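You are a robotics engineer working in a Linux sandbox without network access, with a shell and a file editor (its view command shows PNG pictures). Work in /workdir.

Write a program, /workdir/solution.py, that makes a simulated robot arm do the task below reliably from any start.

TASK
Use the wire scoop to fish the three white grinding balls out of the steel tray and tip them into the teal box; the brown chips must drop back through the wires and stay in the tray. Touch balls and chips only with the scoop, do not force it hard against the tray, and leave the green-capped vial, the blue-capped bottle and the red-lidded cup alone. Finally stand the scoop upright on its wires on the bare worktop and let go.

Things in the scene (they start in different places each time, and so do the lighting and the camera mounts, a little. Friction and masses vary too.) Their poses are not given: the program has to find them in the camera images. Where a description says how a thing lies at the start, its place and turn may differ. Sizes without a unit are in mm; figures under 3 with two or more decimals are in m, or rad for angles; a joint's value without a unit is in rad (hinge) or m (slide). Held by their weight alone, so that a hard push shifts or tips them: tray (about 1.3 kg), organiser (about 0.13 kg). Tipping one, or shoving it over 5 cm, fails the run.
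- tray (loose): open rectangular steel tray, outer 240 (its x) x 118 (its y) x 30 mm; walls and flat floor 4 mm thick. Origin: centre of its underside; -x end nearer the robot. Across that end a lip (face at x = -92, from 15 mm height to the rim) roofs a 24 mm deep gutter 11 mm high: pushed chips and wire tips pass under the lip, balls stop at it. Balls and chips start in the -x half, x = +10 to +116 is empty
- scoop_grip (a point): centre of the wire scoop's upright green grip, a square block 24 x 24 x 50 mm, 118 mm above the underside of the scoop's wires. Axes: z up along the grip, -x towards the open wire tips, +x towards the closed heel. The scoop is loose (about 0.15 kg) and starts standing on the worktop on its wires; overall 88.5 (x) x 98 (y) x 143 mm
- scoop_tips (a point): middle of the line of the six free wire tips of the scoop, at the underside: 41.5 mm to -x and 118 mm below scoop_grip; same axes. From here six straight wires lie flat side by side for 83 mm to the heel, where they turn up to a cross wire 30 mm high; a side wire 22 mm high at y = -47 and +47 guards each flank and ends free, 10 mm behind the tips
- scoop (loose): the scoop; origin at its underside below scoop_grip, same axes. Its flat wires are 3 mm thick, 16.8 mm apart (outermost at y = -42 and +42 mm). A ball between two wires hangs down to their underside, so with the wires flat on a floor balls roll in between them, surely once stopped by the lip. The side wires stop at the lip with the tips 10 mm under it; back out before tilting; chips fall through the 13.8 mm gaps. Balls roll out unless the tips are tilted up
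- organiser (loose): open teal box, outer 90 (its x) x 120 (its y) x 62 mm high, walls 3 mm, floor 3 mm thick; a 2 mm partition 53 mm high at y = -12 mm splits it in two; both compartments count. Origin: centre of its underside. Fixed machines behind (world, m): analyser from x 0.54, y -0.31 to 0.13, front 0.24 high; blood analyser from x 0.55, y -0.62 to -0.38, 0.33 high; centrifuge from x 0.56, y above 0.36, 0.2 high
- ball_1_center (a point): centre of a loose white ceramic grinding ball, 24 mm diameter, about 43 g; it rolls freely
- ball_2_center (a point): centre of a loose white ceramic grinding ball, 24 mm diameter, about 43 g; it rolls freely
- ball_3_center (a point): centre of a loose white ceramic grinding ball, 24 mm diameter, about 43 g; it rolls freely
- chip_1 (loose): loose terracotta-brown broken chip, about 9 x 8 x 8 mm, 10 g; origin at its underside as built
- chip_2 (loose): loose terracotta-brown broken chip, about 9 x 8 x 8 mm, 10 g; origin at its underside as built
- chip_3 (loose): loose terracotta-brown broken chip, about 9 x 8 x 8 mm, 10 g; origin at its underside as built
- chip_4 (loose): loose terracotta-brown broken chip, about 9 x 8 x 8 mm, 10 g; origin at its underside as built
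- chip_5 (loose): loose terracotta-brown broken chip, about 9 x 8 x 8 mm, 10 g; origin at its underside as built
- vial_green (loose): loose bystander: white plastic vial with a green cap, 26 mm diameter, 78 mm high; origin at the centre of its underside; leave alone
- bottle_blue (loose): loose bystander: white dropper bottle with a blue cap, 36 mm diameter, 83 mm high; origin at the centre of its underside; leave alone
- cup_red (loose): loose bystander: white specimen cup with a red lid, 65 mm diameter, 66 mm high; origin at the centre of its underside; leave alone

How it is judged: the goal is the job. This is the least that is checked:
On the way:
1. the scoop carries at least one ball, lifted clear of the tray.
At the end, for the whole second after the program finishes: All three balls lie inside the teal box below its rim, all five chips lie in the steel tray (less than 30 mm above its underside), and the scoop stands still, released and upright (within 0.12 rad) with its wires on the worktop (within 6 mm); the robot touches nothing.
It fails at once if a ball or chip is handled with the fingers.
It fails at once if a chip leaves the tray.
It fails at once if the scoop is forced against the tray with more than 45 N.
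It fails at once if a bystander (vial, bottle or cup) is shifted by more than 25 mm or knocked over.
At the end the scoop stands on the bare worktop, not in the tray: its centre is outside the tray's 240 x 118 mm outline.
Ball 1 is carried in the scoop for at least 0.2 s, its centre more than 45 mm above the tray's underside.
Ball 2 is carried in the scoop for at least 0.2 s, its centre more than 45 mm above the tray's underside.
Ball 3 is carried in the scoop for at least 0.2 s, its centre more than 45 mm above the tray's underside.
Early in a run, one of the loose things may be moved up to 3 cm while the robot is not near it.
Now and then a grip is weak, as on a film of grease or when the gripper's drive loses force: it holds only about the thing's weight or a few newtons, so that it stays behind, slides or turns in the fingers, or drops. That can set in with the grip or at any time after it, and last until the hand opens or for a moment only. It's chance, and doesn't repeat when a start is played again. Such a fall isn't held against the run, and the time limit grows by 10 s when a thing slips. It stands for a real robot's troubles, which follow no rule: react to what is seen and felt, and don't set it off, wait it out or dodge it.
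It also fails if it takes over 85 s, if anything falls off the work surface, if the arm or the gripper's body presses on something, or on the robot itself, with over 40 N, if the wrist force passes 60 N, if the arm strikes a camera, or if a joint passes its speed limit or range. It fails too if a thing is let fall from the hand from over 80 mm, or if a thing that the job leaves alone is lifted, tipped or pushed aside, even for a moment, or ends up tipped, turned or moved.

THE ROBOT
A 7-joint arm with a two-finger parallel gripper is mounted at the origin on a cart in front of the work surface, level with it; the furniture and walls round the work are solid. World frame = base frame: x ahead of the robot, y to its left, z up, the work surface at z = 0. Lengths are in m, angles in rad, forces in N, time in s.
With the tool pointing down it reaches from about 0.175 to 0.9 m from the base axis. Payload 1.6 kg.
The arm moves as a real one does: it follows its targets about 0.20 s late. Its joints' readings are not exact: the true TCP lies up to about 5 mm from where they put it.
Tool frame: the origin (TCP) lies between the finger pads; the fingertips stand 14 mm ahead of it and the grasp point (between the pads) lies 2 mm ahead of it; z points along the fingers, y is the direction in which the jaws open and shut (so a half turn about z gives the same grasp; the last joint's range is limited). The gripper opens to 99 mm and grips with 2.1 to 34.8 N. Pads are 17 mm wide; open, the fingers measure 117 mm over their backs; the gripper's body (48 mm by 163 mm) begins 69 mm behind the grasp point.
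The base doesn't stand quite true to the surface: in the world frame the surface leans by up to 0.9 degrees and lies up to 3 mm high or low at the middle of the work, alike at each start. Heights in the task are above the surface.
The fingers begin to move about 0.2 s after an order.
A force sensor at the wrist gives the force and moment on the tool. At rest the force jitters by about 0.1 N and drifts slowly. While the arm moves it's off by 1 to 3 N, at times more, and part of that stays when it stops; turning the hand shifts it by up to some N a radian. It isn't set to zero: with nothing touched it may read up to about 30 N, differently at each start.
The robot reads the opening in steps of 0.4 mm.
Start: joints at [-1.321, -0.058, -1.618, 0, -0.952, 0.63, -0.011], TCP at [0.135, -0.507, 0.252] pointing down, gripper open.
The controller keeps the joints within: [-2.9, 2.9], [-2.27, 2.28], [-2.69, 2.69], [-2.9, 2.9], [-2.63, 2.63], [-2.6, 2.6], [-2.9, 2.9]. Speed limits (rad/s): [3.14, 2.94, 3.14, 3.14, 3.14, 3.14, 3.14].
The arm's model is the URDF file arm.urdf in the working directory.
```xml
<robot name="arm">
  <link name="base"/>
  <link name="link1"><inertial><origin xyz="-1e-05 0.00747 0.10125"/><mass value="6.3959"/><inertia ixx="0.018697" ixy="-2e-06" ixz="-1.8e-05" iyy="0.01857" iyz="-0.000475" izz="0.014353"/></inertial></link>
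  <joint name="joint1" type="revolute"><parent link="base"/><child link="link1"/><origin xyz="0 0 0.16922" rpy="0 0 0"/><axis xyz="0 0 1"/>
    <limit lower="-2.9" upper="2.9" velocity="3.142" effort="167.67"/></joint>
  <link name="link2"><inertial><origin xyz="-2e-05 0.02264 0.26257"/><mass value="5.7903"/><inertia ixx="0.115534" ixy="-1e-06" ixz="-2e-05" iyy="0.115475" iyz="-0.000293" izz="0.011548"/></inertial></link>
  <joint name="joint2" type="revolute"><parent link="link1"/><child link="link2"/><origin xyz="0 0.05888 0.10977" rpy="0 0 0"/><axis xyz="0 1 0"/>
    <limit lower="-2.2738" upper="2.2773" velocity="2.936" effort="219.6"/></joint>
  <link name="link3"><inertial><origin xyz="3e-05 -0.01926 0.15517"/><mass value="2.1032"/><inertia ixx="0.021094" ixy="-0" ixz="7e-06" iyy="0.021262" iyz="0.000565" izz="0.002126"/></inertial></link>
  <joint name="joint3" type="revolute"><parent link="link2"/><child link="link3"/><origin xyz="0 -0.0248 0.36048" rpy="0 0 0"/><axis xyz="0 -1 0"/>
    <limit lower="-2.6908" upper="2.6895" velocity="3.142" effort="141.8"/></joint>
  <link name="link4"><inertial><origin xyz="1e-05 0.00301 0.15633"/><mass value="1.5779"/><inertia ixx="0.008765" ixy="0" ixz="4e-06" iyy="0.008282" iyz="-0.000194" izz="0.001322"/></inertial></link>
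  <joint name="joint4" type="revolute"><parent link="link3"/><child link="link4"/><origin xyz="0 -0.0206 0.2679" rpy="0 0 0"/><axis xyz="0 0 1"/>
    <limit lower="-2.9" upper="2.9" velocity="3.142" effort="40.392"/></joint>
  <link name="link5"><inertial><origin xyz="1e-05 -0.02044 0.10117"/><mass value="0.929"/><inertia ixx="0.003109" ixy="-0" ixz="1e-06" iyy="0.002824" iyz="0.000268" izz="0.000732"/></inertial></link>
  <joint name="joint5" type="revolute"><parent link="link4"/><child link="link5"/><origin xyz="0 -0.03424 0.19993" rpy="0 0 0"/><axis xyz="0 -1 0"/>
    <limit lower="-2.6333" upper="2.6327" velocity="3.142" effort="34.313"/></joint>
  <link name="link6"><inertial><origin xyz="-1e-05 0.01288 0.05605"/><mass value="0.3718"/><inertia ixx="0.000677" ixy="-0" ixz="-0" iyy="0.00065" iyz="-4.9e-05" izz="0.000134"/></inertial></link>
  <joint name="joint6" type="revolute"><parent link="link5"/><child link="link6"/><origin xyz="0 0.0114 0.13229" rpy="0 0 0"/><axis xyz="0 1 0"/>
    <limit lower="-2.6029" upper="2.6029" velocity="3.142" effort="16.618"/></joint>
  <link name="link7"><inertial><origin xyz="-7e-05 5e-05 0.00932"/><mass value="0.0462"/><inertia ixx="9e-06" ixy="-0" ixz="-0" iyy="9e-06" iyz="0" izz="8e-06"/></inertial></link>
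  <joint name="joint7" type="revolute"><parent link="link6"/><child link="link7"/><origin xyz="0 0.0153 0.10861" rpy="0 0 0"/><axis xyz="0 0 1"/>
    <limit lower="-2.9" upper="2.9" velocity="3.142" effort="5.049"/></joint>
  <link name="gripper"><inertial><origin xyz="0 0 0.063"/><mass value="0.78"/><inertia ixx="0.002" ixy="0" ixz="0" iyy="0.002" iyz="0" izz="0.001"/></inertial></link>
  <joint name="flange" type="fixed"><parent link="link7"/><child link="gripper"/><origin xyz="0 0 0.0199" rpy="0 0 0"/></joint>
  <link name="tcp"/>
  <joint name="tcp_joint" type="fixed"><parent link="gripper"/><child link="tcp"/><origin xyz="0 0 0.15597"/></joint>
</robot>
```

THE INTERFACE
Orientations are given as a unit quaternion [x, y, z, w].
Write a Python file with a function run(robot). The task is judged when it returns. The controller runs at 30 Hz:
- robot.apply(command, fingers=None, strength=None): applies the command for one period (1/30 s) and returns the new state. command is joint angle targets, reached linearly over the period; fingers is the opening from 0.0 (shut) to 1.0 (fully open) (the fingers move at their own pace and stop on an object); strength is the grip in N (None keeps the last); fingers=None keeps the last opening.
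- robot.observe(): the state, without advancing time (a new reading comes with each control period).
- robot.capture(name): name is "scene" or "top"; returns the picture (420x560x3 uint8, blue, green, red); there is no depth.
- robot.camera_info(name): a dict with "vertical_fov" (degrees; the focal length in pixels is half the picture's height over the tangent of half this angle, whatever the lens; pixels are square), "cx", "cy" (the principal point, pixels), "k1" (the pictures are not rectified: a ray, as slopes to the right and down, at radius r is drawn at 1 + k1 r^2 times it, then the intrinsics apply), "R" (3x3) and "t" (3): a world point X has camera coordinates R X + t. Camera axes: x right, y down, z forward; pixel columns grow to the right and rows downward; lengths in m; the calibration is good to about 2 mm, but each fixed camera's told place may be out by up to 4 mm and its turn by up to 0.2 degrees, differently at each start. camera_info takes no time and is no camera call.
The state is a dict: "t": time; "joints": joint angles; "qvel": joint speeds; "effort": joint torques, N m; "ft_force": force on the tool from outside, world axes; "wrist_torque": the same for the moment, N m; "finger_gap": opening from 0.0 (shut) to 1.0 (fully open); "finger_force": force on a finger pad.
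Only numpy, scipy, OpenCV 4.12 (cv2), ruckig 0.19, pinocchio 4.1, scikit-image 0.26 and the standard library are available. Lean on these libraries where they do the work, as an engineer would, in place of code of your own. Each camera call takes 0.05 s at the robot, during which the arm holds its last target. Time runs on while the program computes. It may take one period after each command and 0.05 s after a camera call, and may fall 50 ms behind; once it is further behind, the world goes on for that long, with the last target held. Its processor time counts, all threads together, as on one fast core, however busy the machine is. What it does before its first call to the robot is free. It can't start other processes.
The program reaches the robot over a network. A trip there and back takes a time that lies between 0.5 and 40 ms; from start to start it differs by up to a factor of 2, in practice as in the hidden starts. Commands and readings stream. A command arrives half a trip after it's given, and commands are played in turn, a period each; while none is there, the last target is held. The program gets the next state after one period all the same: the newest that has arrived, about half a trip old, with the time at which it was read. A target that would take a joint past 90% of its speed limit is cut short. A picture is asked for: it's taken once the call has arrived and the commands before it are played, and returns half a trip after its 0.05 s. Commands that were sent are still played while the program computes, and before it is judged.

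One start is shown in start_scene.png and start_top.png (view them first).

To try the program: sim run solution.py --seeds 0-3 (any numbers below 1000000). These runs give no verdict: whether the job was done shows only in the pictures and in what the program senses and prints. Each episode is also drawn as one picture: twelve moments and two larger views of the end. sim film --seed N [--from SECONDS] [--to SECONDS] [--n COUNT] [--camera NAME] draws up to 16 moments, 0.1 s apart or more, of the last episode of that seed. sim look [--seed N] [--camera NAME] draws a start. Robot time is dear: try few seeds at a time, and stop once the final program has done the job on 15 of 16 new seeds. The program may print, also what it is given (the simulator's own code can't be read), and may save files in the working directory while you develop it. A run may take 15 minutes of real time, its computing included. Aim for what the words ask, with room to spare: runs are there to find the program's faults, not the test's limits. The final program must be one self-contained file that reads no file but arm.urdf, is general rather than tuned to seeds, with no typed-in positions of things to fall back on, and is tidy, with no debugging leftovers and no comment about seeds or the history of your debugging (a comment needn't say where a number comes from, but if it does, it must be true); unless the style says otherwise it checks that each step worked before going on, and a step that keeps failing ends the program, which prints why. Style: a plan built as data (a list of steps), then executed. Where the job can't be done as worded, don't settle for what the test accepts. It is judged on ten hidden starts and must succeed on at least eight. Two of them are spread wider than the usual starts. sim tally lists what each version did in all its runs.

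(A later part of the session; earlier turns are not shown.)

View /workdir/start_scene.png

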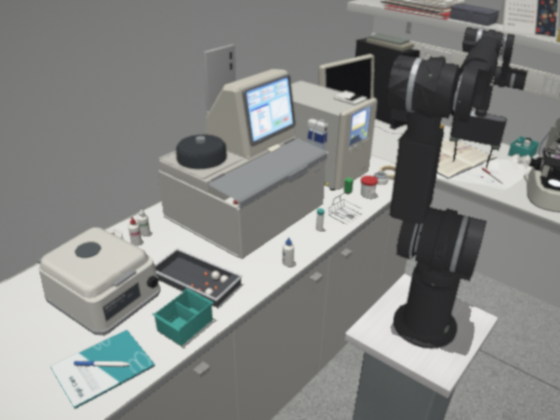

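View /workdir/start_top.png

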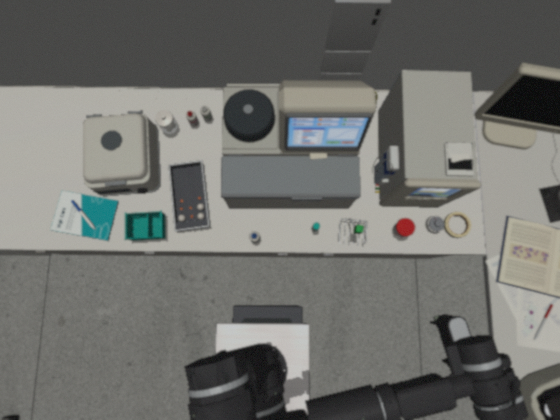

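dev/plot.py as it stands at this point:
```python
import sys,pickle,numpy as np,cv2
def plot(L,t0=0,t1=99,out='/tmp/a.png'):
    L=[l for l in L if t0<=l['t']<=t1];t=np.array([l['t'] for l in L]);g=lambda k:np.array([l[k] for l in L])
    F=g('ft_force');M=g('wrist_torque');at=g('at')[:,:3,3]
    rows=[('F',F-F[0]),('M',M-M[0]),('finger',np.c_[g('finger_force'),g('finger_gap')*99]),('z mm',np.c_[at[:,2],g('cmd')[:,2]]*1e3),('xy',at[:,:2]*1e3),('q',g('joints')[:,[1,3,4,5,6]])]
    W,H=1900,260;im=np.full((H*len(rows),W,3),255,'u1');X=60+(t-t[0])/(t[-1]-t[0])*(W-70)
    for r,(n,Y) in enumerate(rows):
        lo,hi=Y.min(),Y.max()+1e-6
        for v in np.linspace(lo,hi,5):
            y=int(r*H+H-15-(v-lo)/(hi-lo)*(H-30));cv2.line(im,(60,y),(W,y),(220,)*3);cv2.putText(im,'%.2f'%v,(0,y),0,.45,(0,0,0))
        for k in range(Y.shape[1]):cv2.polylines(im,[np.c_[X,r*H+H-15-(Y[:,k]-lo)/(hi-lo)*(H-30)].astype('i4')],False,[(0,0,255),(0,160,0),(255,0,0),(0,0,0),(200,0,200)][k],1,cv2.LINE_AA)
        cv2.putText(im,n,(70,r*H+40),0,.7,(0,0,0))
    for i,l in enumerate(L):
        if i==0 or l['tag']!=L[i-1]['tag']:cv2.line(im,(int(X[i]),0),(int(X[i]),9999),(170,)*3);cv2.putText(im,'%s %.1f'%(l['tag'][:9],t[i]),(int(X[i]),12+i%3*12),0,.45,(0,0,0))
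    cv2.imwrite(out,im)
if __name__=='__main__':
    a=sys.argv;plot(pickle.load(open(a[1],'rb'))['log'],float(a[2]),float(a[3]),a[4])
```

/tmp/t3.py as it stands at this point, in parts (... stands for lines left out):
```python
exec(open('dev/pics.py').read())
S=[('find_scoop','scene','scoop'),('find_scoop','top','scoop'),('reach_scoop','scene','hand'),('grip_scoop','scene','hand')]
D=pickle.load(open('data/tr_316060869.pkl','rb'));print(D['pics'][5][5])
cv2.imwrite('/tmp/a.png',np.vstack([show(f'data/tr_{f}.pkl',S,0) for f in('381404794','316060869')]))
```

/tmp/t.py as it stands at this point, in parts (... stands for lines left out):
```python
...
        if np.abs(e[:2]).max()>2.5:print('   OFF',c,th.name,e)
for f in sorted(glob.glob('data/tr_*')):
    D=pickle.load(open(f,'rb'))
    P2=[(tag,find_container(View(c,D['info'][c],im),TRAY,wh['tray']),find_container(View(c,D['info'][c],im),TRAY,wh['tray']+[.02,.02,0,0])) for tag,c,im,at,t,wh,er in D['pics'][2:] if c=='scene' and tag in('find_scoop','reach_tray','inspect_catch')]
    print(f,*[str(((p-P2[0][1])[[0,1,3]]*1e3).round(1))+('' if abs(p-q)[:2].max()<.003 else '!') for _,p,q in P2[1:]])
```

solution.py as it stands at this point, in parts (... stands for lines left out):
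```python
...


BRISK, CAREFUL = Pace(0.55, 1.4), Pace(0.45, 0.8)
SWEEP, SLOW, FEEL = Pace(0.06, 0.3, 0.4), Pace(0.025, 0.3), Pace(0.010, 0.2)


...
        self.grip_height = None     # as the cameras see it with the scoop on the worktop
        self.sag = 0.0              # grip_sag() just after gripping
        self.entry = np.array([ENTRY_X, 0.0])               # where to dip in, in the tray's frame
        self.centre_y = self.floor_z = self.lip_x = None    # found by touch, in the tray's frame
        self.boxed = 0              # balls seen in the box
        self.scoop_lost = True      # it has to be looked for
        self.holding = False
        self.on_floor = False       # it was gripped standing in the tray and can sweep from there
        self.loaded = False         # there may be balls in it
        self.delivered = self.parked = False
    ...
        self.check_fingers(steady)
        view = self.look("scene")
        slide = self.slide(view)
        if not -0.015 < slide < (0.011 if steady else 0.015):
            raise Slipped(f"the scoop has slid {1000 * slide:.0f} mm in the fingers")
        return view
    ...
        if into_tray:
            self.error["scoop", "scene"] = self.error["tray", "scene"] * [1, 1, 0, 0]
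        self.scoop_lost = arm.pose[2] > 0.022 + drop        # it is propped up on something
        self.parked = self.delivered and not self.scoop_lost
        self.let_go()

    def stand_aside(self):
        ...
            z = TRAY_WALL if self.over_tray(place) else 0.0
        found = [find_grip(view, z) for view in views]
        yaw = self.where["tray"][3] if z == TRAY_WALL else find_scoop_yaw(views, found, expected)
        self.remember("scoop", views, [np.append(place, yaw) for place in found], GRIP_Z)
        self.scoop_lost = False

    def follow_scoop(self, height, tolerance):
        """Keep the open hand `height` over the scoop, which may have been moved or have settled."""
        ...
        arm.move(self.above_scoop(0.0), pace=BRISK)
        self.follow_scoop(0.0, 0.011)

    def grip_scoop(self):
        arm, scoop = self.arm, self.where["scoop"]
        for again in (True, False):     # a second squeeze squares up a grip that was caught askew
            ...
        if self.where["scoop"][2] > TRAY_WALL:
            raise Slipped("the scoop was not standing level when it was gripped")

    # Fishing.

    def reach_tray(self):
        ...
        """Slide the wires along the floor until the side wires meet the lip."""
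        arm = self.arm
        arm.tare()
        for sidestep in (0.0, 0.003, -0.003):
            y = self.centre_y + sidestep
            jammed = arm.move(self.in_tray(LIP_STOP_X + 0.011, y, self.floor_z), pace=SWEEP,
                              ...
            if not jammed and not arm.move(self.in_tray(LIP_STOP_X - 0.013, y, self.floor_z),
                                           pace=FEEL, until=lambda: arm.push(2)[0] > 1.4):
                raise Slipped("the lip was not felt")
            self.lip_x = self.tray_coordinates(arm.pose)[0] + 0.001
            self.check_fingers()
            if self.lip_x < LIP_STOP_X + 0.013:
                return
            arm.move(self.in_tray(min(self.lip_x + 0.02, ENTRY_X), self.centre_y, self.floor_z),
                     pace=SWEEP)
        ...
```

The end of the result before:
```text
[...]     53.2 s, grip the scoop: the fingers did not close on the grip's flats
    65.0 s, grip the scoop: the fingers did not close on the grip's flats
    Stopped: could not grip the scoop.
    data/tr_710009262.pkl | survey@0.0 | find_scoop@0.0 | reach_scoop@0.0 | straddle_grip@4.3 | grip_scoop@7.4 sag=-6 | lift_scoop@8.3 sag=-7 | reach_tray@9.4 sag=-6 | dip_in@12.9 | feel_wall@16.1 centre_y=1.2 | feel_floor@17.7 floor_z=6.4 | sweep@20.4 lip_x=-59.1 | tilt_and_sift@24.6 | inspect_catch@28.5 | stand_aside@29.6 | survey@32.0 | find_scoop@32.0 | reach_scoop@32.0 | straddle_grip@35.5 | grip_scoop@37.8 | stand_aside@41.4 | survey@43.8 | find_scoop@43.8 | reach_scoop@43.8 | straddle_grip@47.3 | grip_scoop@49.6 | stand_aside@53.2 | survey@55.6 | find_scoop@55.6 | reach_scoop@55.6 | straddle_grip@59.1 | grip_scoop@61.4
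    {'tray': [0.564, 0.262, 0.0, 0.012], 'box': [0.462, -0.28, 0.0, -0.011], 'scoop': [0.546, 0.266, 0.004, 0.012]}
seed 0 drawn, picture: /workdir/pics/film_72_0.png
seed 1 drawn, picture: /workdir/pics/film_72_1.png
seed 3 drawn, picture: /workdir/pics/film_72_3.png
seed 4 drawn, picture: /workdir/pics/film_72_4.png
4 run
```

```bash
cd /workdir; python3 - <<'E'
import pickle
L=pickle.load(open(f'data/tr_710009262.pkl','rb'))['log']
print([(round(l['t'],1),round(l['finger_gap']*99,1),round(l['finger_force'])) for l in L if l['tag']=='grip_scoop' and 30<l['t']<42][::4])
E
python3 dev/plot.py data/tr_698402193.pkl 27 47 /tmp/a0.png
cat > /tmp/t3.py <<'E'
exec(open('dev/pics.py').read())
S=[('find_scoop','scene','tray'),('find_scoop','top','tray'),('set_down','scene','hand')]
cv2.imwrite('/tmp/a.png',np.vstack([show(f'data/tr_{f}.pkl',S,0)[:374] for f in('710009262','700870383')]+[show('data/tr_698402193.pkl',[('set_down','scene','hand'),('reach_scoop','scene','tray'),('inspect_catch','scene','tray')],0)[:374]]))
E
python3 /tmp/t3.py
```

View /tmp/a.png

View /workdir/pics/film_72_3.png

```text
[(37.9, 98.9, 0), (38.0, 98.9, 0), (38.2, 88.3, 0), (38.3, 54.6, 0), (38.4, 27.1, 1), (38.6, 25.5, 31), (38.7, 25.5, 31), (38.8, 25.5, 31), (39.0, 25.9, 9), (39.1, 42.4, 0), (39.2, 44.4, 0), (39.4, 44.4, 0), (39.5, 48.7, 0), (39.6, 45.5, 0), (39.8, 30.2, 0), (39.9, 25.5, 32), (40.0, 25.5, 32), (40.2, 25.5, 32), (40.3, 25.5, 32), (40.4, 44.0, 0), (40.6, 78.9, 0), (40.7, 97.7, 0), (40.8, 98.9, 0), (41.0, 98.9, 0), (41.1, 98.9, 0), (41.2, 98.9, 0), (41.4, 98.9, 0)]
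```

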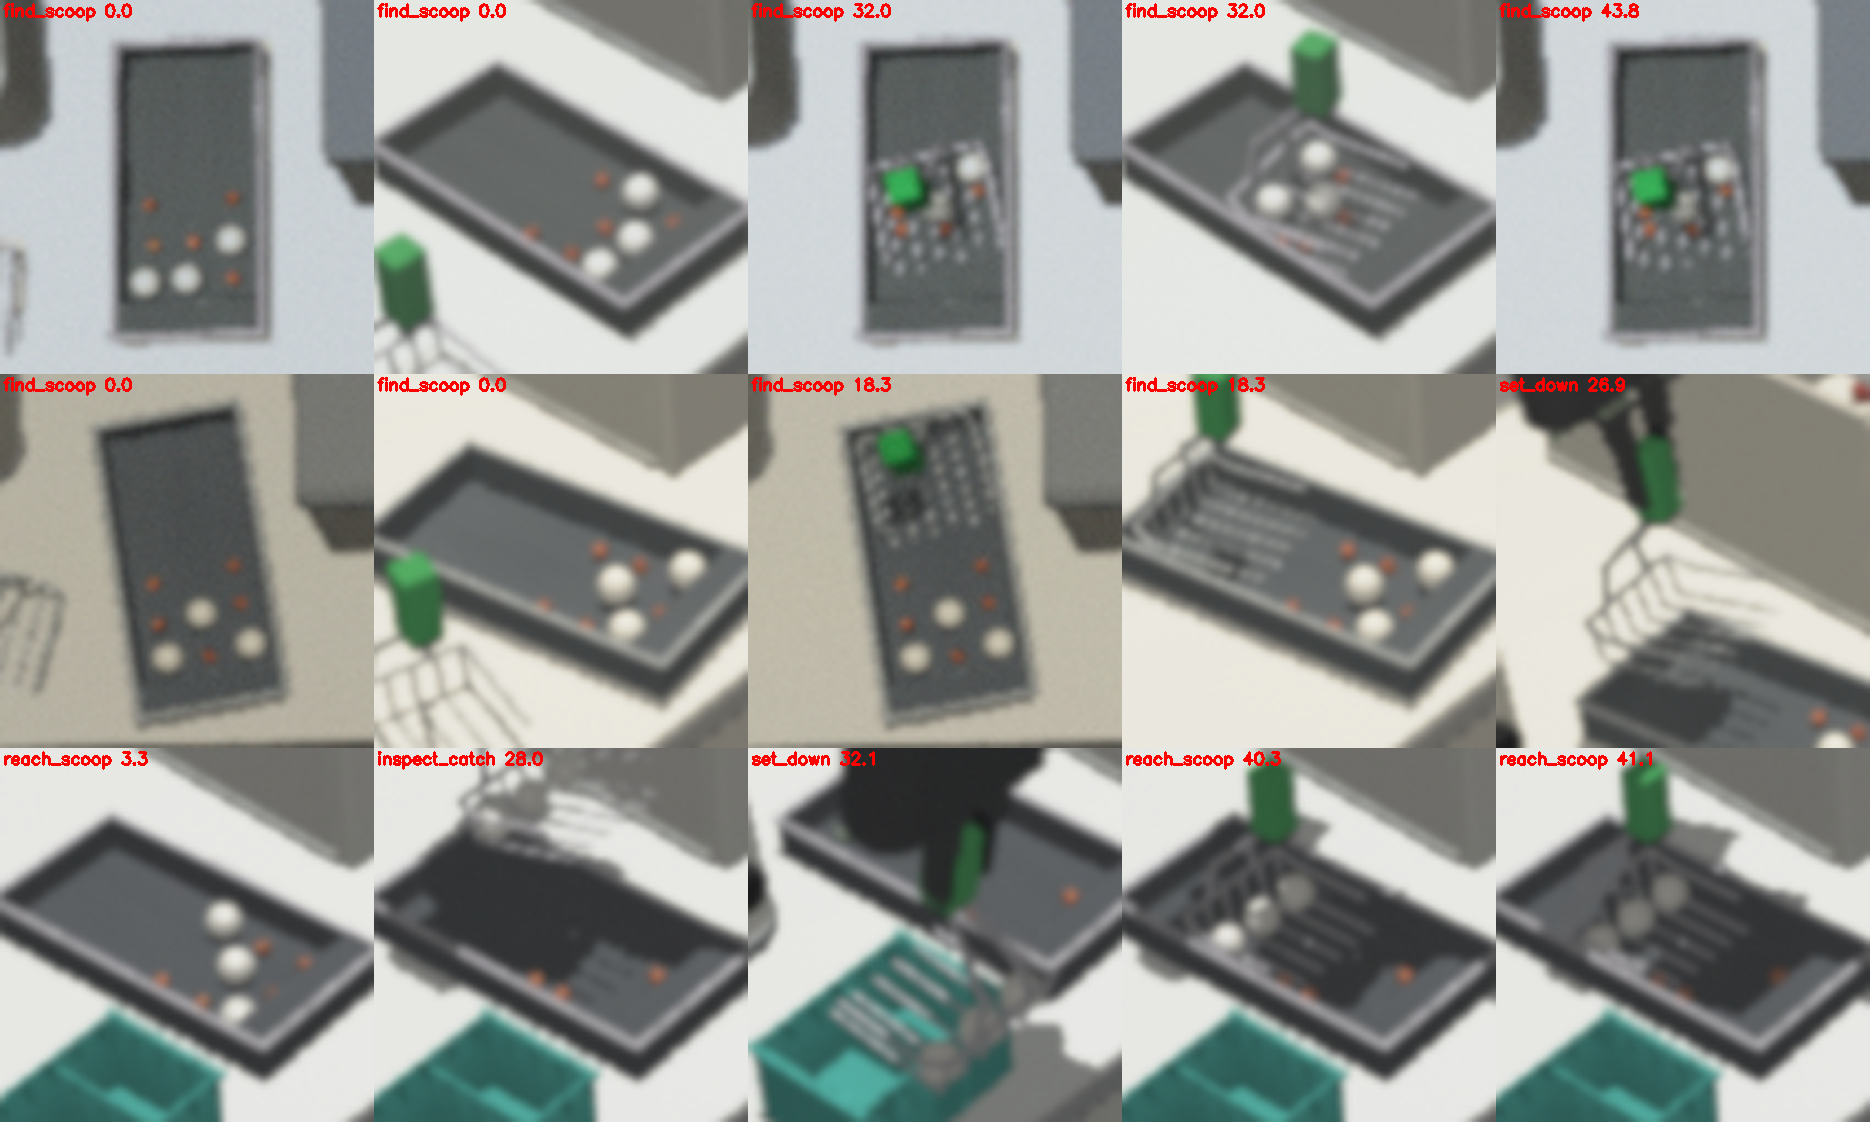

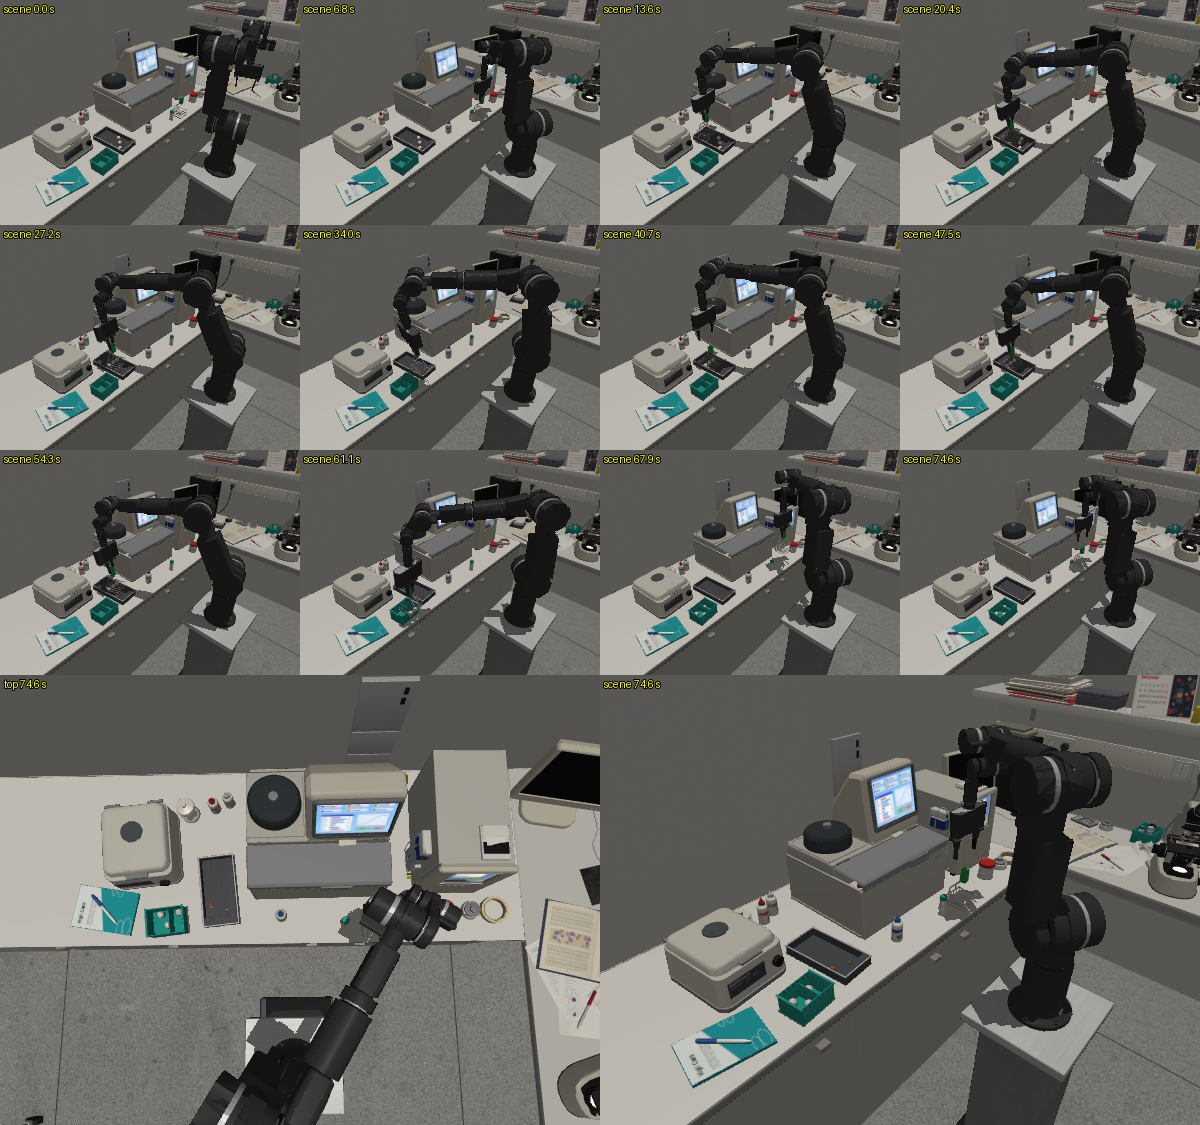

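```bash
cd /workdir; python3 - <<'E'
exec(open('/tmp/ed.py').read())
between("    def grip_scoop(self)","    # Fishing.",'''    def held_square(self):
        return abs(self.arm.gap() - GRIP_SIZE[1]) < 0.0006

    def grip_scoop(self):
        arm, scoop = self.arm, self.where["scoop"]
        self.loaded = not self.delivered and self.over_tray(scoop)
        for opening in np.linspace(0.6, 0.15, 12):
            arm.wait(PERIOD, fingers=opening, strength=GRIP_FORCE)
        arm.wait(0.45, fingers=0.0)
        if arm.gap() > GRIP_SIZE[1] and not self.held_square():     # a second squeeze squares it up
            arm.wait(0.4, fingers=0.4)
            arm.wait(0.5, fingers=0.0)
        wedged = self.over_tray(scoop) and 0 < arm.gap() - GRIP_SIZE[1] < 0.008
        if not (self.held_square() or wedged):
            self.let_go()
            raise Failed("the fingers did not close on the grip's flats")
        self.holding, self.scoop_lost = True, False
        if self.spot is None:
            self.spot = scoop.copy()
        arm.weakest_grip = arm.state["finger_force"]
        self.sag = grip_sag(self.look("scene"), arm.actual()) or 0.0
        can_centre = self.centre_y is not None or self.tray_coordinates(scoop)[0] > ENTRY_X - 0.025
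        self.on_floor = self.on_floor and can_centre and self.held_square()

    def lift_scoop(self):
        arm = self.arm
        if self.loaded:
            x, y, z = self.tray_coordinates(arm.pose)
            arm.move(self.in_tray(max(x, LIP_STOP_X + 0.02), y, z + 0.003, 0.05), pace=SWEEP)
        arm.move(pose_at(arm.pose[:3] + [0, 0, 0.06], arm.pose[3], 0.15 * self.loaded))
        self.check_hold()
        if self.where["scoop"][2] > TRAY_WALL or not self.held_square():
            raise Slipped("the scoop was not standing level and free when it was gripped")

''')
rep('''        self.parked = self.delivered and not self.scoop_lost
''','''        self.on_floor = into_tray and not self.scoop_lost
        self.parked = self.delivered and not self.scoop_lost
''')
rep('''for place in found], GRIP_Z)
        self.scoop_lost = False
''','''for place in found], GRIP_Z)
        self.scoop_lost = self.on_floor = False
''')
rep("# it was gripped standing in the tray and can sweep from there","# it was set down in the tray and can sweep from there")
rep("        if not -0.015 < slide < (0.011 if steady else 0.015):","        if slide > 0.015 or (steady and not -0.015 < slide < 0.011):")
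between("        for sidestep in (0.0","            self.lip_x =",'''        for jams, sidestep in enumerate((0.0, 0.003, -0.003)):
            y = self.centre_y + sidestep
            furthest = LIP_STOP_X - 0.013 - 0.005 * jams        # a jam drags the tray a little
            jammed = arm.move(self.in_tray(LIP_STOP_X + 0.011, y, self.floor_z), pace=SWEEP,
                              until=lambda: arm.push(4)[0] > 1.8)
            if not jammed and not arm.move(self.in_tray(furthest, y, self.floor_z), pace=FEEL,
                                           until=lambda: arm.push(2)[0] > 1.4):
                raise Slipped("the lip was not felt")
''')
rep("            if self.lip_x < LIP_STOP_X + 0.013:\n","            if self.lip_x < LIP_STOP_X + 0.013 - 0.002 * jams:\n")
rep("Pace(0.06, 0.3, 0.4)","Pace(0.05, 0.3, 0.4)")
save()
E
awk 'length>100{print FILENAME": "FNR}' solution.py; python3 -m pyflakes solution.py 2>&1 | head; sed -n 1,75p solution.py; sed -n '/^# ---.* motion/,$p' solution.py
```

```text
solution.py: 402
solution.py: 511
solution.py: 676
solution.py: 991
solution.py: 1105
"""Fish three grinding balls out of a tray with a wire scoop and tip them into a box.

The cameras find the things to within about a centimetre; the wrist sensor then finds the tray's
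wall, floor and lip.  The job is the list PLAN at the end of this file, which run() executes.

A pose is [x, y, z, yaw, pitch, roll].  The arm is steered by the pose of the scoop that it holds
(or would hold): the origin is under the grip, and a positive pitch raises the wire tips.
"""
from collections import Counter, deque
from dataclasses import dataclass
from typing import Callable

import cv2
import numpy as np
import pinocchio as pin
import ruckig
from scipy.spatial import cKDTree

cv2.setNumThreads(1)

PERIOD = 1 / 30

# The things.
BALLS = 3
BALL_RADIUS = 0.012
TRAY_SIZE, TRAY_WALL, LIP_X = (0.240, 0.118, 0.030), 0.004, -0.092
BOX_SIZE, BOX_WALL = (0.090, 0.120, 0.062), 0.003
GRIP_SIZE, GRIP_Z = (0.024, 0.024, 0.050), 0.118
SCOOP_HALF = (0.047, 0.049)
WIRE_HALF_LENGTH, WIRE_HALF_SPAN = 0.0415, 0.0435
TIPS, HEEL = (-WIRE_HALF_LENGTH, 0, 0), (WIRE_HALF_LENGTH, 0, 0)

# The fixed surroundings.
FRONT_STRIP = ((0.41, 0.53), (-0.5, 0.5))   # worktop in front of the machines: x and y ranges
WORK_AREA = ((0.30, 0.95), (-0.7, 0.7))
ANALYSER_SIDE, CENTRIFUGE_SIDE = 0.13, 0.36
LANE_X = 0.45                               # along this line the hand clears all the machines
CARRY_Z = 0.115                             # the scoop's underside clears the bystanders

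# The hand.
HOLD_Z = 0.124                              # TCP above the scoop's underside
STROKE, GRIP_FORCE = 0.099, 34.8
BODY_HALF_WIDTH = 0.0815
LEAST_ROOM = 0.003                          # between the hand's body and the analyser
HOVER = 0.09                                # the open fingers are well above the grip
WRIST_TURN_LIMIT = 2.65

# Places of the scoop in the tray's frame, and its tilts.
ENTRY_X = 0.056
LIP_STOP_X = LIP_X - 0.010 + WIRE_HALF_LENGTH
WALL_GAP = TRAY_SIZE[1] / 2 - TRAY_WALL - WIRE_HALF_SPAN
PROBE_Z = 0.018                             # flat wires below the rim, side wires above it
CARRY_TILT, POUR_TILT = 0.25, -0.22


class Failed(Exception):
    """A step did not do what it should."""


class Slipped(Failed):
    """The scoop is no longer held as it was gripped."""


class Hopeless(Failed):
    """Trying again would not help."""


# ------------------------------------------------------------------------------------ geometry

def frame(x=0.0, y=0.0, z=0.0, yaw=0.0, pitch=0.0, roll=0.0):
    T = np.eye(4)
    T[:3, :3], T[:3, 3] = pin.rpy.rpyToMatrix(roll, pitch, yaw), (x, y, z)
    return T


# -------------------------------------------------------------------------------------- motion

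@dataclass
class Pace:
    speed: float
    acceleration: float
    tilt_rate: float = 0.7


BRISK, CAREFUL = Pace(0.55, 1.4), Pace(0.45, 0.8)
SWEEP, SLOW, FEEL = Pace(0.05, 0.3, 0.4), Pace(0.025, 0.3), Pace(0.010, 0.2)


def straight_path(change, pace):
    """Offsets, a period apart, of a jerk-limited straight move by `change`."""
    request, path = ruckig.InputParameter(6), ruckig.Trajectory(6)
    request.target_position = list(change)
    request.max_velocity = [pace.speed] * 3 + [1.8] + [pace.tilt_rate] * 2
    limits = [pace.acceleration] * 3 + [4.0] + [3 * pace.tilt_rate] * 2
    request.max_acceleration, request.max_jerk = limits, [6 * limit for limit in limits]
    request.synchronization = ruckig.Synchronization.Phase
    ruckig.Ruckig(6).calculate(request, path)
    times = np.minimum(np.arange(1, path.duration / PERIOD + 1.001) * PERIOD, path.duration)
    return np.array([path.at_time(t)[0] for t in times])


class Arm:
    HOLD = frame(z=HOLD_Z, pitch=np.pi)     # the TCP in the scoop's frame
    BASE = frame(yaw=-0.005)                # arm against cameras, calibrated by touching the tray
    SENSOR_TO_TCP = 0.156
    COLLISION_FORCE = 20.0
    DRIFT_PER_RADIAN = 10.0                 # of the force reading, as the hand turns

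    def __init__(self, robot):
        self.model = pin.buildModelFromUrdf("arm.urdf")
        self.model.jointPlacements[1] = pin.SE3(self.BASE) * self.model.jointPlacements[1]
        self.data, self.tcp = self.model.createData(), self.model.getFrameId("tcp")
        self.robot, self.state = robot, robot.observe()
        self.joints = np.array(self.state["joints"])
        self.wrist_bend = self.joints[5]
        start = self.actual()
        self.pose = np.array([*start[:3, 3], np.arctan2(start[1, 0], start[0, 0]), 0, 0])
        self.readings = deque(maxlen=5)
        self.weakest_grip = 0.0             # the least finger force since this was last set
        self.wait(PERIOD)
        self.zero = self.readings[-1]

    def tool(self, joints):
        pin.framesForwardKinematics(self.model, self.data, np.asarray(joints))
        return self.data.oMf[self.tcp].homogeneous.copy()

    def actual(self):
        """The scoop's frame according to the joint readings."""
        return self.tool(self.state["joints"]) @ np.linalg.inv(self.HOLD)

    def gap(self):
        return self.state["finger_gap"] * STROKE

    def solve(self, target):
        """Joints for a TCP frame near the last; the spare freedom keeps the wrist's bend."""
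        joints, drift = self.joints, np.zeros(7)
        drift[5] = 0.02 * (self.wrist_bend - joints[5])
        for _ in range(4):
            now = self.tool(joints)
            error = np.r_[target[:3, 3] - now[:3, 3], pin.log3(target[:3, :3] @ now[:3, :3].T)]
            J = pin.computeFrameJacobian(self.model, self.data, joints, self.tcp,
                                         pin.LOCAL_WORLD_ALIGNED)
            joints = joints + drift + np.linalg.lstsq(J, error - J @ drift, rcond=1e-3)[0]
            drift = np.zeros(7)
        if np.any(np.abs(joints) > self.model.upperPositionLimit - 0.02):
            raise Hopeless("the move needs more than a joint's range")
        return joints

    def command(self, pose, **hand):
        self.joints, self.pose = self.solve(frame(*pose) @ self.HOLD), np.array(pose)
        self.state = self.robot.apply(self.joints, **hand)
        self.weakest_grip = min(self.weakest_grip, self.state["finger_force"])
        self.readings.append(np.array([self.state["ft_force"], self.state["wrist_torque"]]))

    def wait(self, seconds, **hand):
        for _ in range(round(seconds / PERIOD)):
            self.command(self.pose, **hand)

    def tare(self, settle=0.4):
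        self.wait(settle)
        self.zero = np.mean(self.readings, 0)

    def wrench(self, samples):
        """Force and moment since the last tare, in the scoop's axes."""
        return (np.median(list(self.readings)[-samples:], 0) - self.zero) @ frame(*self.pose)[:3, :3]

    def support(self):
        """Upward force on the scoop."""
        return self.wrench(3)[0, 2]

    def push(self, samples=1):
        """Sideways force (x, y) on the wires, from the moment, which is much the less noisy."""
        moment = self.wrench(samples)[1]
        return np.array([-moment[1], moment[0]]) / (HOLD_Z + self.SENSOR_TO_TCP)

    def line_of_sight(self, eye, point):
        """How far the arm's links stay from the line between a camera and a point."""
        tcp = self.tool(self.state["joints"])[:3, 3]
        chain = np.array([joint.translation for joint in self.data.oMi] + [tcp])
        links = np.linspace(chain[:-1], chain[1:], 8).reshape(-1, 3)
        return cKDTree(links).query(np.linspace(eye, point, 60))[0].min()

    def move(self, *goals, pace=CAREFUL, until=None, blend=0.3):
        """Go through the goals with rounded corners.  True if `until` ended the move early."""
        poses = self.pose[None]
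        for change in np.diff([self.pose, *goals], axis=0):
            if np.abs(change).max() < 1e-5:
                continue
            leg = straight_path(change, pace)
            shared = min(round(blend / PERIOD), len(poses) // 2, len(leg) // 2)
            poses = np.vstack([poses, np.tile(poses[-1], (len(leg) - shared, 1))])
            poses[-len(leg):] += leg
        if until:
            poses = np.vstack([poses, np.tile(poses[-1], (6, 1))])     # the arm follows late
        force, yaw = np.median(self.readings, 0)[0], self.pose[3]
        for pose in poses[1:]:
            self.command(pose)
            collided = (np.linalg.norm(np.median(self.readings, 0)[0] - force)
                        > self.COLLISION_FORCE + self.DRIFT_PER_RADIAN * abs(pose[3] - yaw))
            if collided or (until and until()):
                self.command([*self.actual()[:3, 3], *pose[3:]])
                if collided:
                    raise Hopeless("the arm ran into something")
                return True
        return False

    def shift(self, offset, **options):
        return self.move(self.pose + [*offset, 0, 0, 0], **options)


# --------------------------------------------------------------------------------------- steps

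class Job:
    """What is known about the scene, and the steps that act on it."""

    def __init__(self, robot):
        self.robot, self.arm = robot, Arm(robot)
        self.where = {}             # name -> [x, y, z, yaw]
        self.error = {}             # (name, camera) -> what to add to a pose from that camera alone
        self.spot = None            # the scoop's place on the worktop
        self.grip_height = None     # as the cameras see it with the scoop on the worktop
        self.sag = 0.0              # grip_sag() just after gripping
        self.entry = np.array([ENTRY_X, 0.0])               # where to dip in, in the tray's frame
        self.centre_y = self.floor_z = self.lip_x = None    # found by touch, in the tray's frame
        self.boxed = 0              # balls seen in the box
        self.scoop_lost = True      # it has to be looked for
        self.holding = False
        self.on_floor = False       # it was set down in the tray and can sweep from there
        self.loaded = False         # there may be balls in it
        self.delivered = self.parked = False

    # Helpers.

    def look(self, camera):
        return View(camera, self.robot.camera_info(camera), self.robot.capture(camera))

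    def remember(self, name, views, found, height):
        """Combine the poses that the cameras found from features `height` above the origin."""
        up = np.array([0, 0, height])
        place = nearest_to_rays(views, [pose[:3] + up for pose in found], found[0][2] + height) - up
        self.where[name] = np.append(place, np.mean([pose[3] for pose in found]))
        for view, pose in zip(views, found):
            self.error[name, view.camera] = self.where[name] - pose

    def as_seen(self, name, view):
        return self.where[name] - self.error[name, view.camera]

    def update(self, thing, view):
        """Find the tray or the box again, in one picture."""
        old = self.as_seen(thing.name, view)
        new = find_container(view, thing, old)
        along, across, _ = np.abs(moved(np.linalg.inv(frame(*old)), new[:3]))
        off_line = across > 0.002 or abs(new[3] - old[3]) > 0.015
        if off_line or along > 0.002:
            self.where[thing.name] += new - old
        if thing is TRAY and off_line:
            self.centre_y = None
        if thing is TRAY and max(along, across) > 0.008:
            self.entry = np.array([ENTRY_X, 0.0])

    def in_tray(self, x, y, z, pitch=0.0, roll=0.0, part=(0, 0, 0)):
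        tray = self.where["tray"]
        return pose_at(moved(frame(*tray), [x, y, z]), tray[3], pitch, roll, part)

    def tray_coordinates(self, pose):
        return moved(np.linalg.inv(frame(*self.where["tray"])), pose[:3])

    def over_tray(self, pose):
        return np.all(np.abs(self.tray_coordinates(pose)[:2]) < np.array(TRAY_SIZE[:2]) / 2)

    def entry_y(self):
        return self.entry[1] if self.centre_y is None else self.centre_y

    def travel(self, goal, pace=CAREFUL, height=CARRY_Z):
        """Go up, out to the lane in front of the machines, along it, and in to the goal."""
        start = self.arm.pose
        far = abs(goal[1] - start[1]) > 0.05 or abs(goal[3] - start[3]) > 0.5
        height = max(height if far else goal[2], start[2])
        route = [np.array([*end[:2], height, *end[3:]]) for end in (start, goal)]
        if far:
            route[1:1] = [np.array([min(end[0], LANE_X), *end[1:]]) for end in route]
        self.arm.move(*route, goal, pace=pace)

    def check_fingers(self, steady=True):
        """With `steady`, even a passing loss of force counts: the scoop will have turned."""
        arm = self.arm
        if arm.gap() < GRIP_SIZE[1] - 0.004:
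            self.holding, self.scoop_lost = False, True
            raise Slipped("the scoop is not between the fingers")
        force = arm.weakest_grip if steady else arm.state["finger_force"]
        if force < 0.7 * GRIP_FORCE or arm.gap() > GRIP_SIZE[1] + 0.002:
            raise Slipped("the fingers have given way")

    def slide(self, view):
        """How far the scoop has slid down in the fingers."""
        sag = grip_sag(view, self.arm.actual())
        return 0.0 if sag is None else sag - self.sag

    def check_hold(self, steady=True):
        """Make sure that the scoop is still held as it was gripped; returns the picture used."""
        self.arm.wait(0.25)
        self.check_fingers(steady)
        view = self.look("scene")
        slide = self.slide(view)
        if slide > 0.015 or (steady and not -0.015 < slide < 0.011):
            raise Slipped(f"the scoop has slid {1000 * slide:.0f} mm in the fingers")
        return view

    def touch_down(self, lowest, pace=FEEL):
        """Lower the scoop until it rests on something; False if it has not by `lowest`."""
        self.arm.tare()
        return self.arm.shift([0, 0, lowest - self.arm.pose[2]], pace=pace,
                              until=lambda: self.arm.support() > 2.0)

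    def let_go(self):
        self.arm.wait(0.55, fingers=1.0)
        self.holding = False
        if self.arm.gap() < 0.05:
            raise Failed("the fingers did not open")
        self.arm.shift([0, 0, HOVER], pace=BRISK)

    # Getting hold of the scoop.

    def set_down(self):
        """Stand a badly held scoop on a level place; one with balls in it goes into the tray."""
        arm = self.arm
        drop = max(self.slide(self.look("scene")), 0.0)
        into_tray = not self.delivered and (self.loaded or self.over_tray(arm.pose))
        if not into_tray:
            self.travel(pose_at([*self.spot[:2], 0.022 + drop], self.spot[3]), height=CARRY_Z + drop)
        elif self.over_tray(arm.pose) and arm.pose[2] < TRAY_SIZE[2]:
            x = max(self.tray_coordinates(arm.pose)[0], LIP_STOP_X + 0.02)
            arm.move(self.in_tray(x, self.entry_y(), arm.pose[2] + 0.003), pace=SWEEP)
        else:
            x, y = self.entry[0] - 0.008, self.entry_y()
            self.travel(self.in_tray(x, y, 0.05 + drop, max(arm.pose[4], 0)), height=CARRY_Z + drop)
< truncated lines 342-441 >
...FORCE)
        arm.wait(0.45, fingers=0.0)
        if arm.gap() > GRIP_SIZE[1] and not self.held_square():     # a second squeeze squares it up
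            arm.wait(0.4, fingers=0.4)
            arm.wait(0.5, fingers=0.0)
        wedged = self.over_tray(scoop) and 0 < arm.gap() - GRIP_SIZE[1] < 0.008
        if not (self.held_square() or wedged):
            self.let_go()
            raise Failed("the fingers did not close on the grip's flats")
        self.holding, self.scoop_lost = True, False
        if self.spot is None:
            self.spot = scoop.copy()
        arm.weakest_grip = arm.state["finger_force"]
        self.sag = grip_sag(self.look("scene"), arm.actual()) or 0.0
        can_centre = self.centre_y is not None or self.tray_coordinates(scoop)[0] > ENTRY_X - 0.025
        self.on_floor = self.on_floor and can_centre and self.held_square()

    def lift_scoop(self):
        arm = self.arm
        if self.loaded:
            x, y, z = self.tray_coordinates(arm.pose)
            arm.move(self.in_tray(max(x, LIP_STOP_X + 0.02), y, z + 0.003, 0.05), pace=SWEEP)
        arm.move(pose_at(arm.pose[:3] + [0, 0, 0.06], arm.pose[3], 0.15 * self.loaded))
        self.check_hold()
        if self.where["scoop"][2] > TRAY_WALL or not self.held_square():
            raise Slipped("the scoop was not standing level and free when it was gripped")

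    # Fishing.

    def reach_tray(self):
        self.travel(self.in_tray(*self.entry, 0.07, 0.15 * self.loaded))
        self.update(TRAY, self.check_hold())

    def room_for_hand(self):
        """The least gap between the hand's body and the analyser's side during a sweep."""
        nearest = min(self.in_tray(x, 0, 0)[1] for x in (ENTRY_X, LIP_STOP_X))
        return nearest - BODY_HALF_WIDTH - ANALYSER_SIDE

    def make_room(self):
        """Lean the hand away from the analyser and draw the tray along by its left wall."""
        arm, edge = self.arm, (0, WIRE_HALF_SPAN, 0)
        pull = min(0.012 - self.room_for_hand(), 0.03)

        def edge_at(y, z=0.021):
            return self.in_tray(0.025, y, z, roll=-0.2, part=edge)

        arm.move(edge_at(WIRE_HALF_SPAN, 0.075), edge_at(WIRE_HALF_SPAN, 0.04))
        arm.move(edge_at(WIRE_HALF_SPAN), pace=SWEEP)
        arm.tare()
        if arm.move(edge_at(WIRE_HALF_SPAN + 2.2 * WALL_GAP), pace=FEEL,
                    until=lambda: arm.push()[1] < -0.3):
            wall = self.tray_coordinates(moved(frame(*arm.pose), edge))[1]
            arm.move(edge_at(wall + pull), pace=SLOW)
            arm.wait(0.4)
        arm.shift([0, -0.005, 0], pace=SLOW)
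        arm.shift([0, 0, 0.06])
        self.update(TRAY, self.check_hold())
        if self.room_for_hand() < LEAST_ROOM:
            raise Failed("the tray is still too near the analyser")

    def dip_in(self):
        """Lower the flat wires below the rim, in the tray's empty half."""
        arm = self.arm

        def over_entry(z, tilt):
            return self.in_tray(self.entry[0], self.entry_y(), z, tilt * self.loaded)

        arm.move(over_entry(0.068, 0.15), over_entry(0.052, 0.04))
        self.update(TRAY, self.look("scene"))
        if self.room_for_hand() < LEAST_ROOM:
            arm.shift([0, 0, 0.02])
            raise Failed("the tray has moved too near the analyser")
        arm.move(over_entry(0.052, 0.04), over_entry(0.039, 0.04))
        arm.tare(0.3)
        if arm.shift([0, 0, PROBE_Z - arm.pose[2]], pace=SLOW,
                     until=lambda: arm.support() > 3.0 or np.linalg.norm(arm.push(2)) > 0.7):
            away = arm.push(2) * [0.5, 1]
            self.entry += 0.007 * away / np.linalg.norm(away)
            self.centre_y = None
            arm.shift([0, 0, 0.07 - arm.pose[2]])
            self.update(TRAY, self.check_hold())
            raise Failed("the scoop met something on its way into the tray")

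    def feel_wall(self):
        """Touch a side wall with the outermost wire, and so find the tray's centre line."""
        arm = self.arm
        x, y, z = self.tray_coordinates(arm.pose)
        if z < PROBE_Z - 0.002:
            arm.move(self.in_tray(x, y, PROBE_Z, 0.03), pace=SWEEP)
        side = 1 if arm.pose[1] < (ANALYSER_SIDE + CENTRIFUGE_SIDE) / 2 else -1
        arm.tare(0.3)
        if not arm.move(self.in_tray(x, y + side * 2.2 * WALL_GAP, PROBE_Z, arm.pose[4]),
                        pace=FEEL, until=lambda: -side * arm.push()[1] > 0.3):
            raise Slipped("the tray's wall was not felt")
        self.centre_y = self.tray_coordinates(arm.pose)[1] - side * WALL_GAP

    def feel_floor(self):
        arm = self.arm
        x, _, z = self.tray_coordinates(arm.pose)
        arm.move(self.in_tray(x, self.centre_y, min(z + 0.004, 0.016)), pace=SWEEP)
        self.on_floor = False
        if not self.touch_down(TRAY_WALL - 0.010):
            raise Slipped("the tray's floor was not felt")
        self.check_fingers()
        if arm.pose[2] > TRAY_WALL + 0.0055:
            raise Slipped("the scoop met the floor too early to be held level")
        self.floor_z = arm.pose[2] + 0.0008
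        arm.move(self.in_tray(x, self.centre_y, self.floor_z), pace=SWEEP)

    def sweep(self):
        """Slide the wires along the floor until the side wires meet the lip."""
        arm = self.arm
        arm.tare()
        for jams, sidestep in enumerate((0.0, 0.003, -0.003)):
            y = self.centre_y + sidestep
            furthest = LIP_STOP_X - 0.013 - 0.005 * jams        # a jam drags the tray a little
            jammed = arm.move(self.in_tray(LIP_STOP_X + 0.011, y, self.floor_z), pace=SWEEP,
                              until=lambda: arm.push(4)[0] > 1.8)
            if not jammed and not arm.move(self.in_tray(furthest, y, self.floor_z), pace=FEEL,
                                           until=lambda: arm.push(2)[0] > 1.4):
                raise Slipped("the lip was not felt")
            self.lip_x = self.tray_coordinates(arm.pose)[0] + 0.001
            self.check_fingers()
            if self.lip_x < LIP_STOP_X + 0.013 - 0.002 * jams:
                return
            arm.move(self.in_tray(min(self.lip_x + 0.02, ENTRY_X), self.centre_y, self.floor_z),
                     pace=SWEEP)
        raise Slipped("the scoop keeps sticking short of the lip")

    def tilt_and_sift(self):
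        """Let the balls roll to the heel, back out from under the lip, and tilt the tips up."""
        arm, y = self.arm, self.tray_coordinates(self.arm.pose)[1]

        def heel_at(back, up, tilt):
            return self.in_tray(self.lip_x + WIRE_HALF_LENGTH + back, y, self.floor_z + up, tilt,
                                part=HEEL)

        self.loaded = True
        arm.move(heel_at(0.002, 0.0005, 0.05), pace=SWEEP)
        arm.wait(0.4)
        arm.move(heel_at(0.016, 0.0005, 0.06), pace=SLOW)
        arm.move(heel_at(0.028, 0.012, CARRY_TILT), pace=SWEEP)
        self.shake()
        self.check_fingers()

    def shake(self):
        """Jiggle the scoop low over the tray so that chips drop through the wires."""
        start = self.arm.pose
        for phase in np.linspace(0, 1, 30):
            swing = np.sin(np.pi * phase) * np.sin(2 * np.pi * 3.5 * phase)
            self.arm.command(start + [0.005 * swing, 0, 0, 0, 0, 0])

    def inspect_catch(self):
        """Raise the scoop over the tray: no chip may be in it, and no ball left below."""
        arm, low = self.arm, self.arm.pose
        for _ in range(3):
            arm.move(self.in_tray(-0.02, self.centre_y, CARRY_Z + 0.01, CARRY_TILT))
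            view = self.check_hold()
            if not chip_in_scoop(view, arm.actual()):
                break
            arm.move(low)
            self.shake()
        else:
            raise Hopeless("a chip is stuck in the scoop")
        self.update(TRAY, view)
        tray = self.as_seen("tray", view)
        far_end = moved(frame(*tray), outline(0.05, 0.07, TRAY_SIZE[2]) + [0.08, 0, 0])
        hidden = basket_pixels(view, arm.actual()) | view.silhouette(far_end)   # by the centrifuge
        left = count_balls(view, TRAY, tray, hidden)
        if left:
            raise Failed(f"{left} of the balls stayed in the tray")

    # Delivering.

    def at_box(self, z, tilt):
        """Tips over the box, pointing away from the robot so that the heel clears the machines."""
        box = self.where["box"]
        bearing = np.arctan2(box[1], box[0])
        turn = np.clip(wrapped(box[3] + np.pi - bearing), -WRIST_TURN_LIMIT, WRIST_TURN_LIMIT)
        return pose_at(moved(frame(*box), [-0.011, 0, z]), bearing + turn, tilt, part=TIPS)

    def reach_box(self):
        place = self.where["box"][:3]
        self.update(BOX, max((self.look("top"), self.look("scene")),
                             key=lambda view: self.arm.line_of_sight(view.eye, place)))
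        self.travel(self.at_box(0.10, 0.2))
        self.check_hold(steady=False)

    def pour(self):
        arm, extra = self.arm, 0.0
        arm.tare(0.1)
        if arm.move(self.at_box(0.079, 0.12), pace=SLOW, until=lambda: arm.support() > 3.0):
            extra = arm.pose[2] - self.at_box(0.079, arm.pose[4])[2] + 0.004
        arm.move(self.at_box(0.073 + extra, -0.04), pace=SWEEP)
        arm.move(self.at_box(0.070 + extra, POUR_TILT), pace=Pace(0.06, 0.3, 0.18))
        arm.wait(0.5)
        arm.move(self.at_box(CARRY_Z + 0.01 + extra, 0.12))

    def choose_spot(self):
        """Where the scoop came from, moved along the worktop if something now stands near."""
        foot = TRAY.corners()[:4]
        tray = moved(frame(*self.where["tray"]), np.linspace(foot, np.roll(foot, 1, 0), 30))
        others = cKDTree(np.vstack([coloured_things(self.look("top")), tray.reshape(-1, 3)[:, :2]]))
        footprint = grid(*[(-half, half + 0.005) for half in SCOOP_HALF], 0, 0.0094).reshape(-1, 3)

        def merit(spot):
            room = others.query(moved(frame(*spot), footprint)[:, :2])[0].min()
            return min(room, 0.03) - 0.05 * abs(spot[1] - self.spot[1])

        self.spot = max((self.spot + [0, y, 0, 0] for y in np.arange(-0.08, 0.081, 0.005)), key=merit)

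    def check_delivery(self):
        """Count the balls from over the scoop's spot, where the arm hides neither box nor tray."""
        self.travel(pose_at([min(self.spot[0], LANE_X), self.spot[1], CARRY_Z], self.spot[3], 0.1))
        self.arm.wait(0.25)
        view, before = self.look("top"), self.boxed
        self.boxed, left = (
            count_balls(view, thing, find_container(view, thing, self.as_seen(thing.name, view)))
            for thing in (BOX, TRAY))
        if self.boxed <= before and not left:
            self.check_fingers(steady=False)
            raise Slipped("no ball came out of the scoop")
        self.loaded = False
        if left and self.boxed < BALLS:
            raise Failed(f"{left} of the balls are still in the tray")
        self.delivered = True

    # Putting the scoop away.

    def park(self):
        arm = self.arm
        self.check_fingers(steady=False)
        self.travel(pose_at([*self.spot[:2], 0.05], self.spot[3]))
        arm.wait(0.25)
        self.check_fingers(steady=False)
        arm.shift([0, 0, max(self.slide(self.look("scene")), 0.0) - 0.034])
        if not self.touch_down(-0.012, Pace(0.015, 0.2)):
            self.check_fingers(steady=False)
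        self.let_go()

    def check_parked(self):
        """A grip that is not at its full height would be seen far from the spot."""
        self.arm.wait(0.3)
        seen = find_grip(self.look("scene"))
        if np.linalg.norm(seen[:2] - self.spot[:2]) > 0.04:
            self.scoop_lost, self.parked = True, False
            raise Slipped("the scoop is not standing upright on its spot")


# ---------------------------------------------------------------------------------------- plan

@dataclass
class Step:
    name: str
    action: Callable
    retry_from: str = ""                    # where to go on after a failure; by default itself
    needed: Callable = lambda job: True
    tries: int = 3


def unfinished(job):
    return not job.parked


def fishing(job):
    return not job.delivered


def entering(job):
    return fishing(job) and not job.on_floor


AFTER_SLIP = "set a slipping scoop down"
PLAN = [
    Step(AFTER_SLIP, Job.set_down, needed=lambda job: job.holding),
    Step("clear the view", Job.stand_aside,
         needed=lambda job: job.scoop_lost and "scoop" in job.where),
    Step("find the tray and the box", Job.survey,
         needed=lambda job: job.scoop_lost and fishing(job)),
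    Step("find the scoop", Job.find_scoop, needed=lambda job: job.scoop_lost),
    Step("reach for the scoop", Job.reach_scoop, "clear the view", unfinished),
    Step("straddle its grip", Job.straddle_grip, "clear the view", unfinished),
    Step("grip the scoop", Job.grip_scoop, "clear the view", unfinished),
    Step("lift the scoop", Job.lift_scoop, needed=lambda job: unfinished(job) and not job.on_floor),
    Step("carry it to the tray", Job.reach_tray, needed=entering),
    Step("draw the tray away from the analyser", Job.make_room,
         needed=lambda job: entering(job) and job.room_for_hand() < LEAST_ROOM, tries=2),
    Step("dip into the tray", Job.dip_in, "draw the tray away from the analyser", entering),
    Step("feel for the wall", Job.feel_wall,
         needed=lambda job: fishing(job) and job.centre_y is None),
    Step("feel for the floor", Job.feel_floor, needed=fishing),
    Step("sweep to the lip", Job.sweep, needed=fishing),
    Step("tilt and sift", Job.tilt_and_sift, needed=fishing),
    Step("inspect the catch", Job.inspect_catch, "dip into the tray", fishing),
    Step("carry the balls to the box", Job.reach_box, needed=fishing),
    Step("tip them in", Job.pour, needed=fishing),
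    Step("choose a spot for the scoop", Job.choose_spot, needed=fishing),
    Step("check the delivery", Job.check_delivery, "carry it to the tray", fishing),
    Step("stand the scoop on the worktop", Job.park, needed=unfinished),
    Step("check that it stands", Job.check_parked),
]


def run(robot):
    job, failures = Job(robot), Counter()
    names = [step.name for step in PLAN]
    index = 0
    while index < len(PLAN):
        step = PLAN[index]
        index += 1
        if not step.needed(job):
            continue
        try:
            step.action(job)
        except Failed as failure:
            failures[step.name] += 1
            print(f"{job.arm.state['t']:.1f} s, {step.name}: {failure}")
            if isinstance(failure, Hopeless) or failures[step.name] >= step.tries:
                print(f"Stopped: could not {step.name}.")
                return
            slipped = isinstance(failure, Slipped)
            index = names.index(AFTER_SLIP if slipped else step.retry_from or step.name)
    verdict = "Done" if job.boxed == BALLS else "Not done, a ball is missing"
    print(f"{verdict}: {job.boxed} balls seen in the box, scoop parked, {job.arm.state['t']:.1f} s.")
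```

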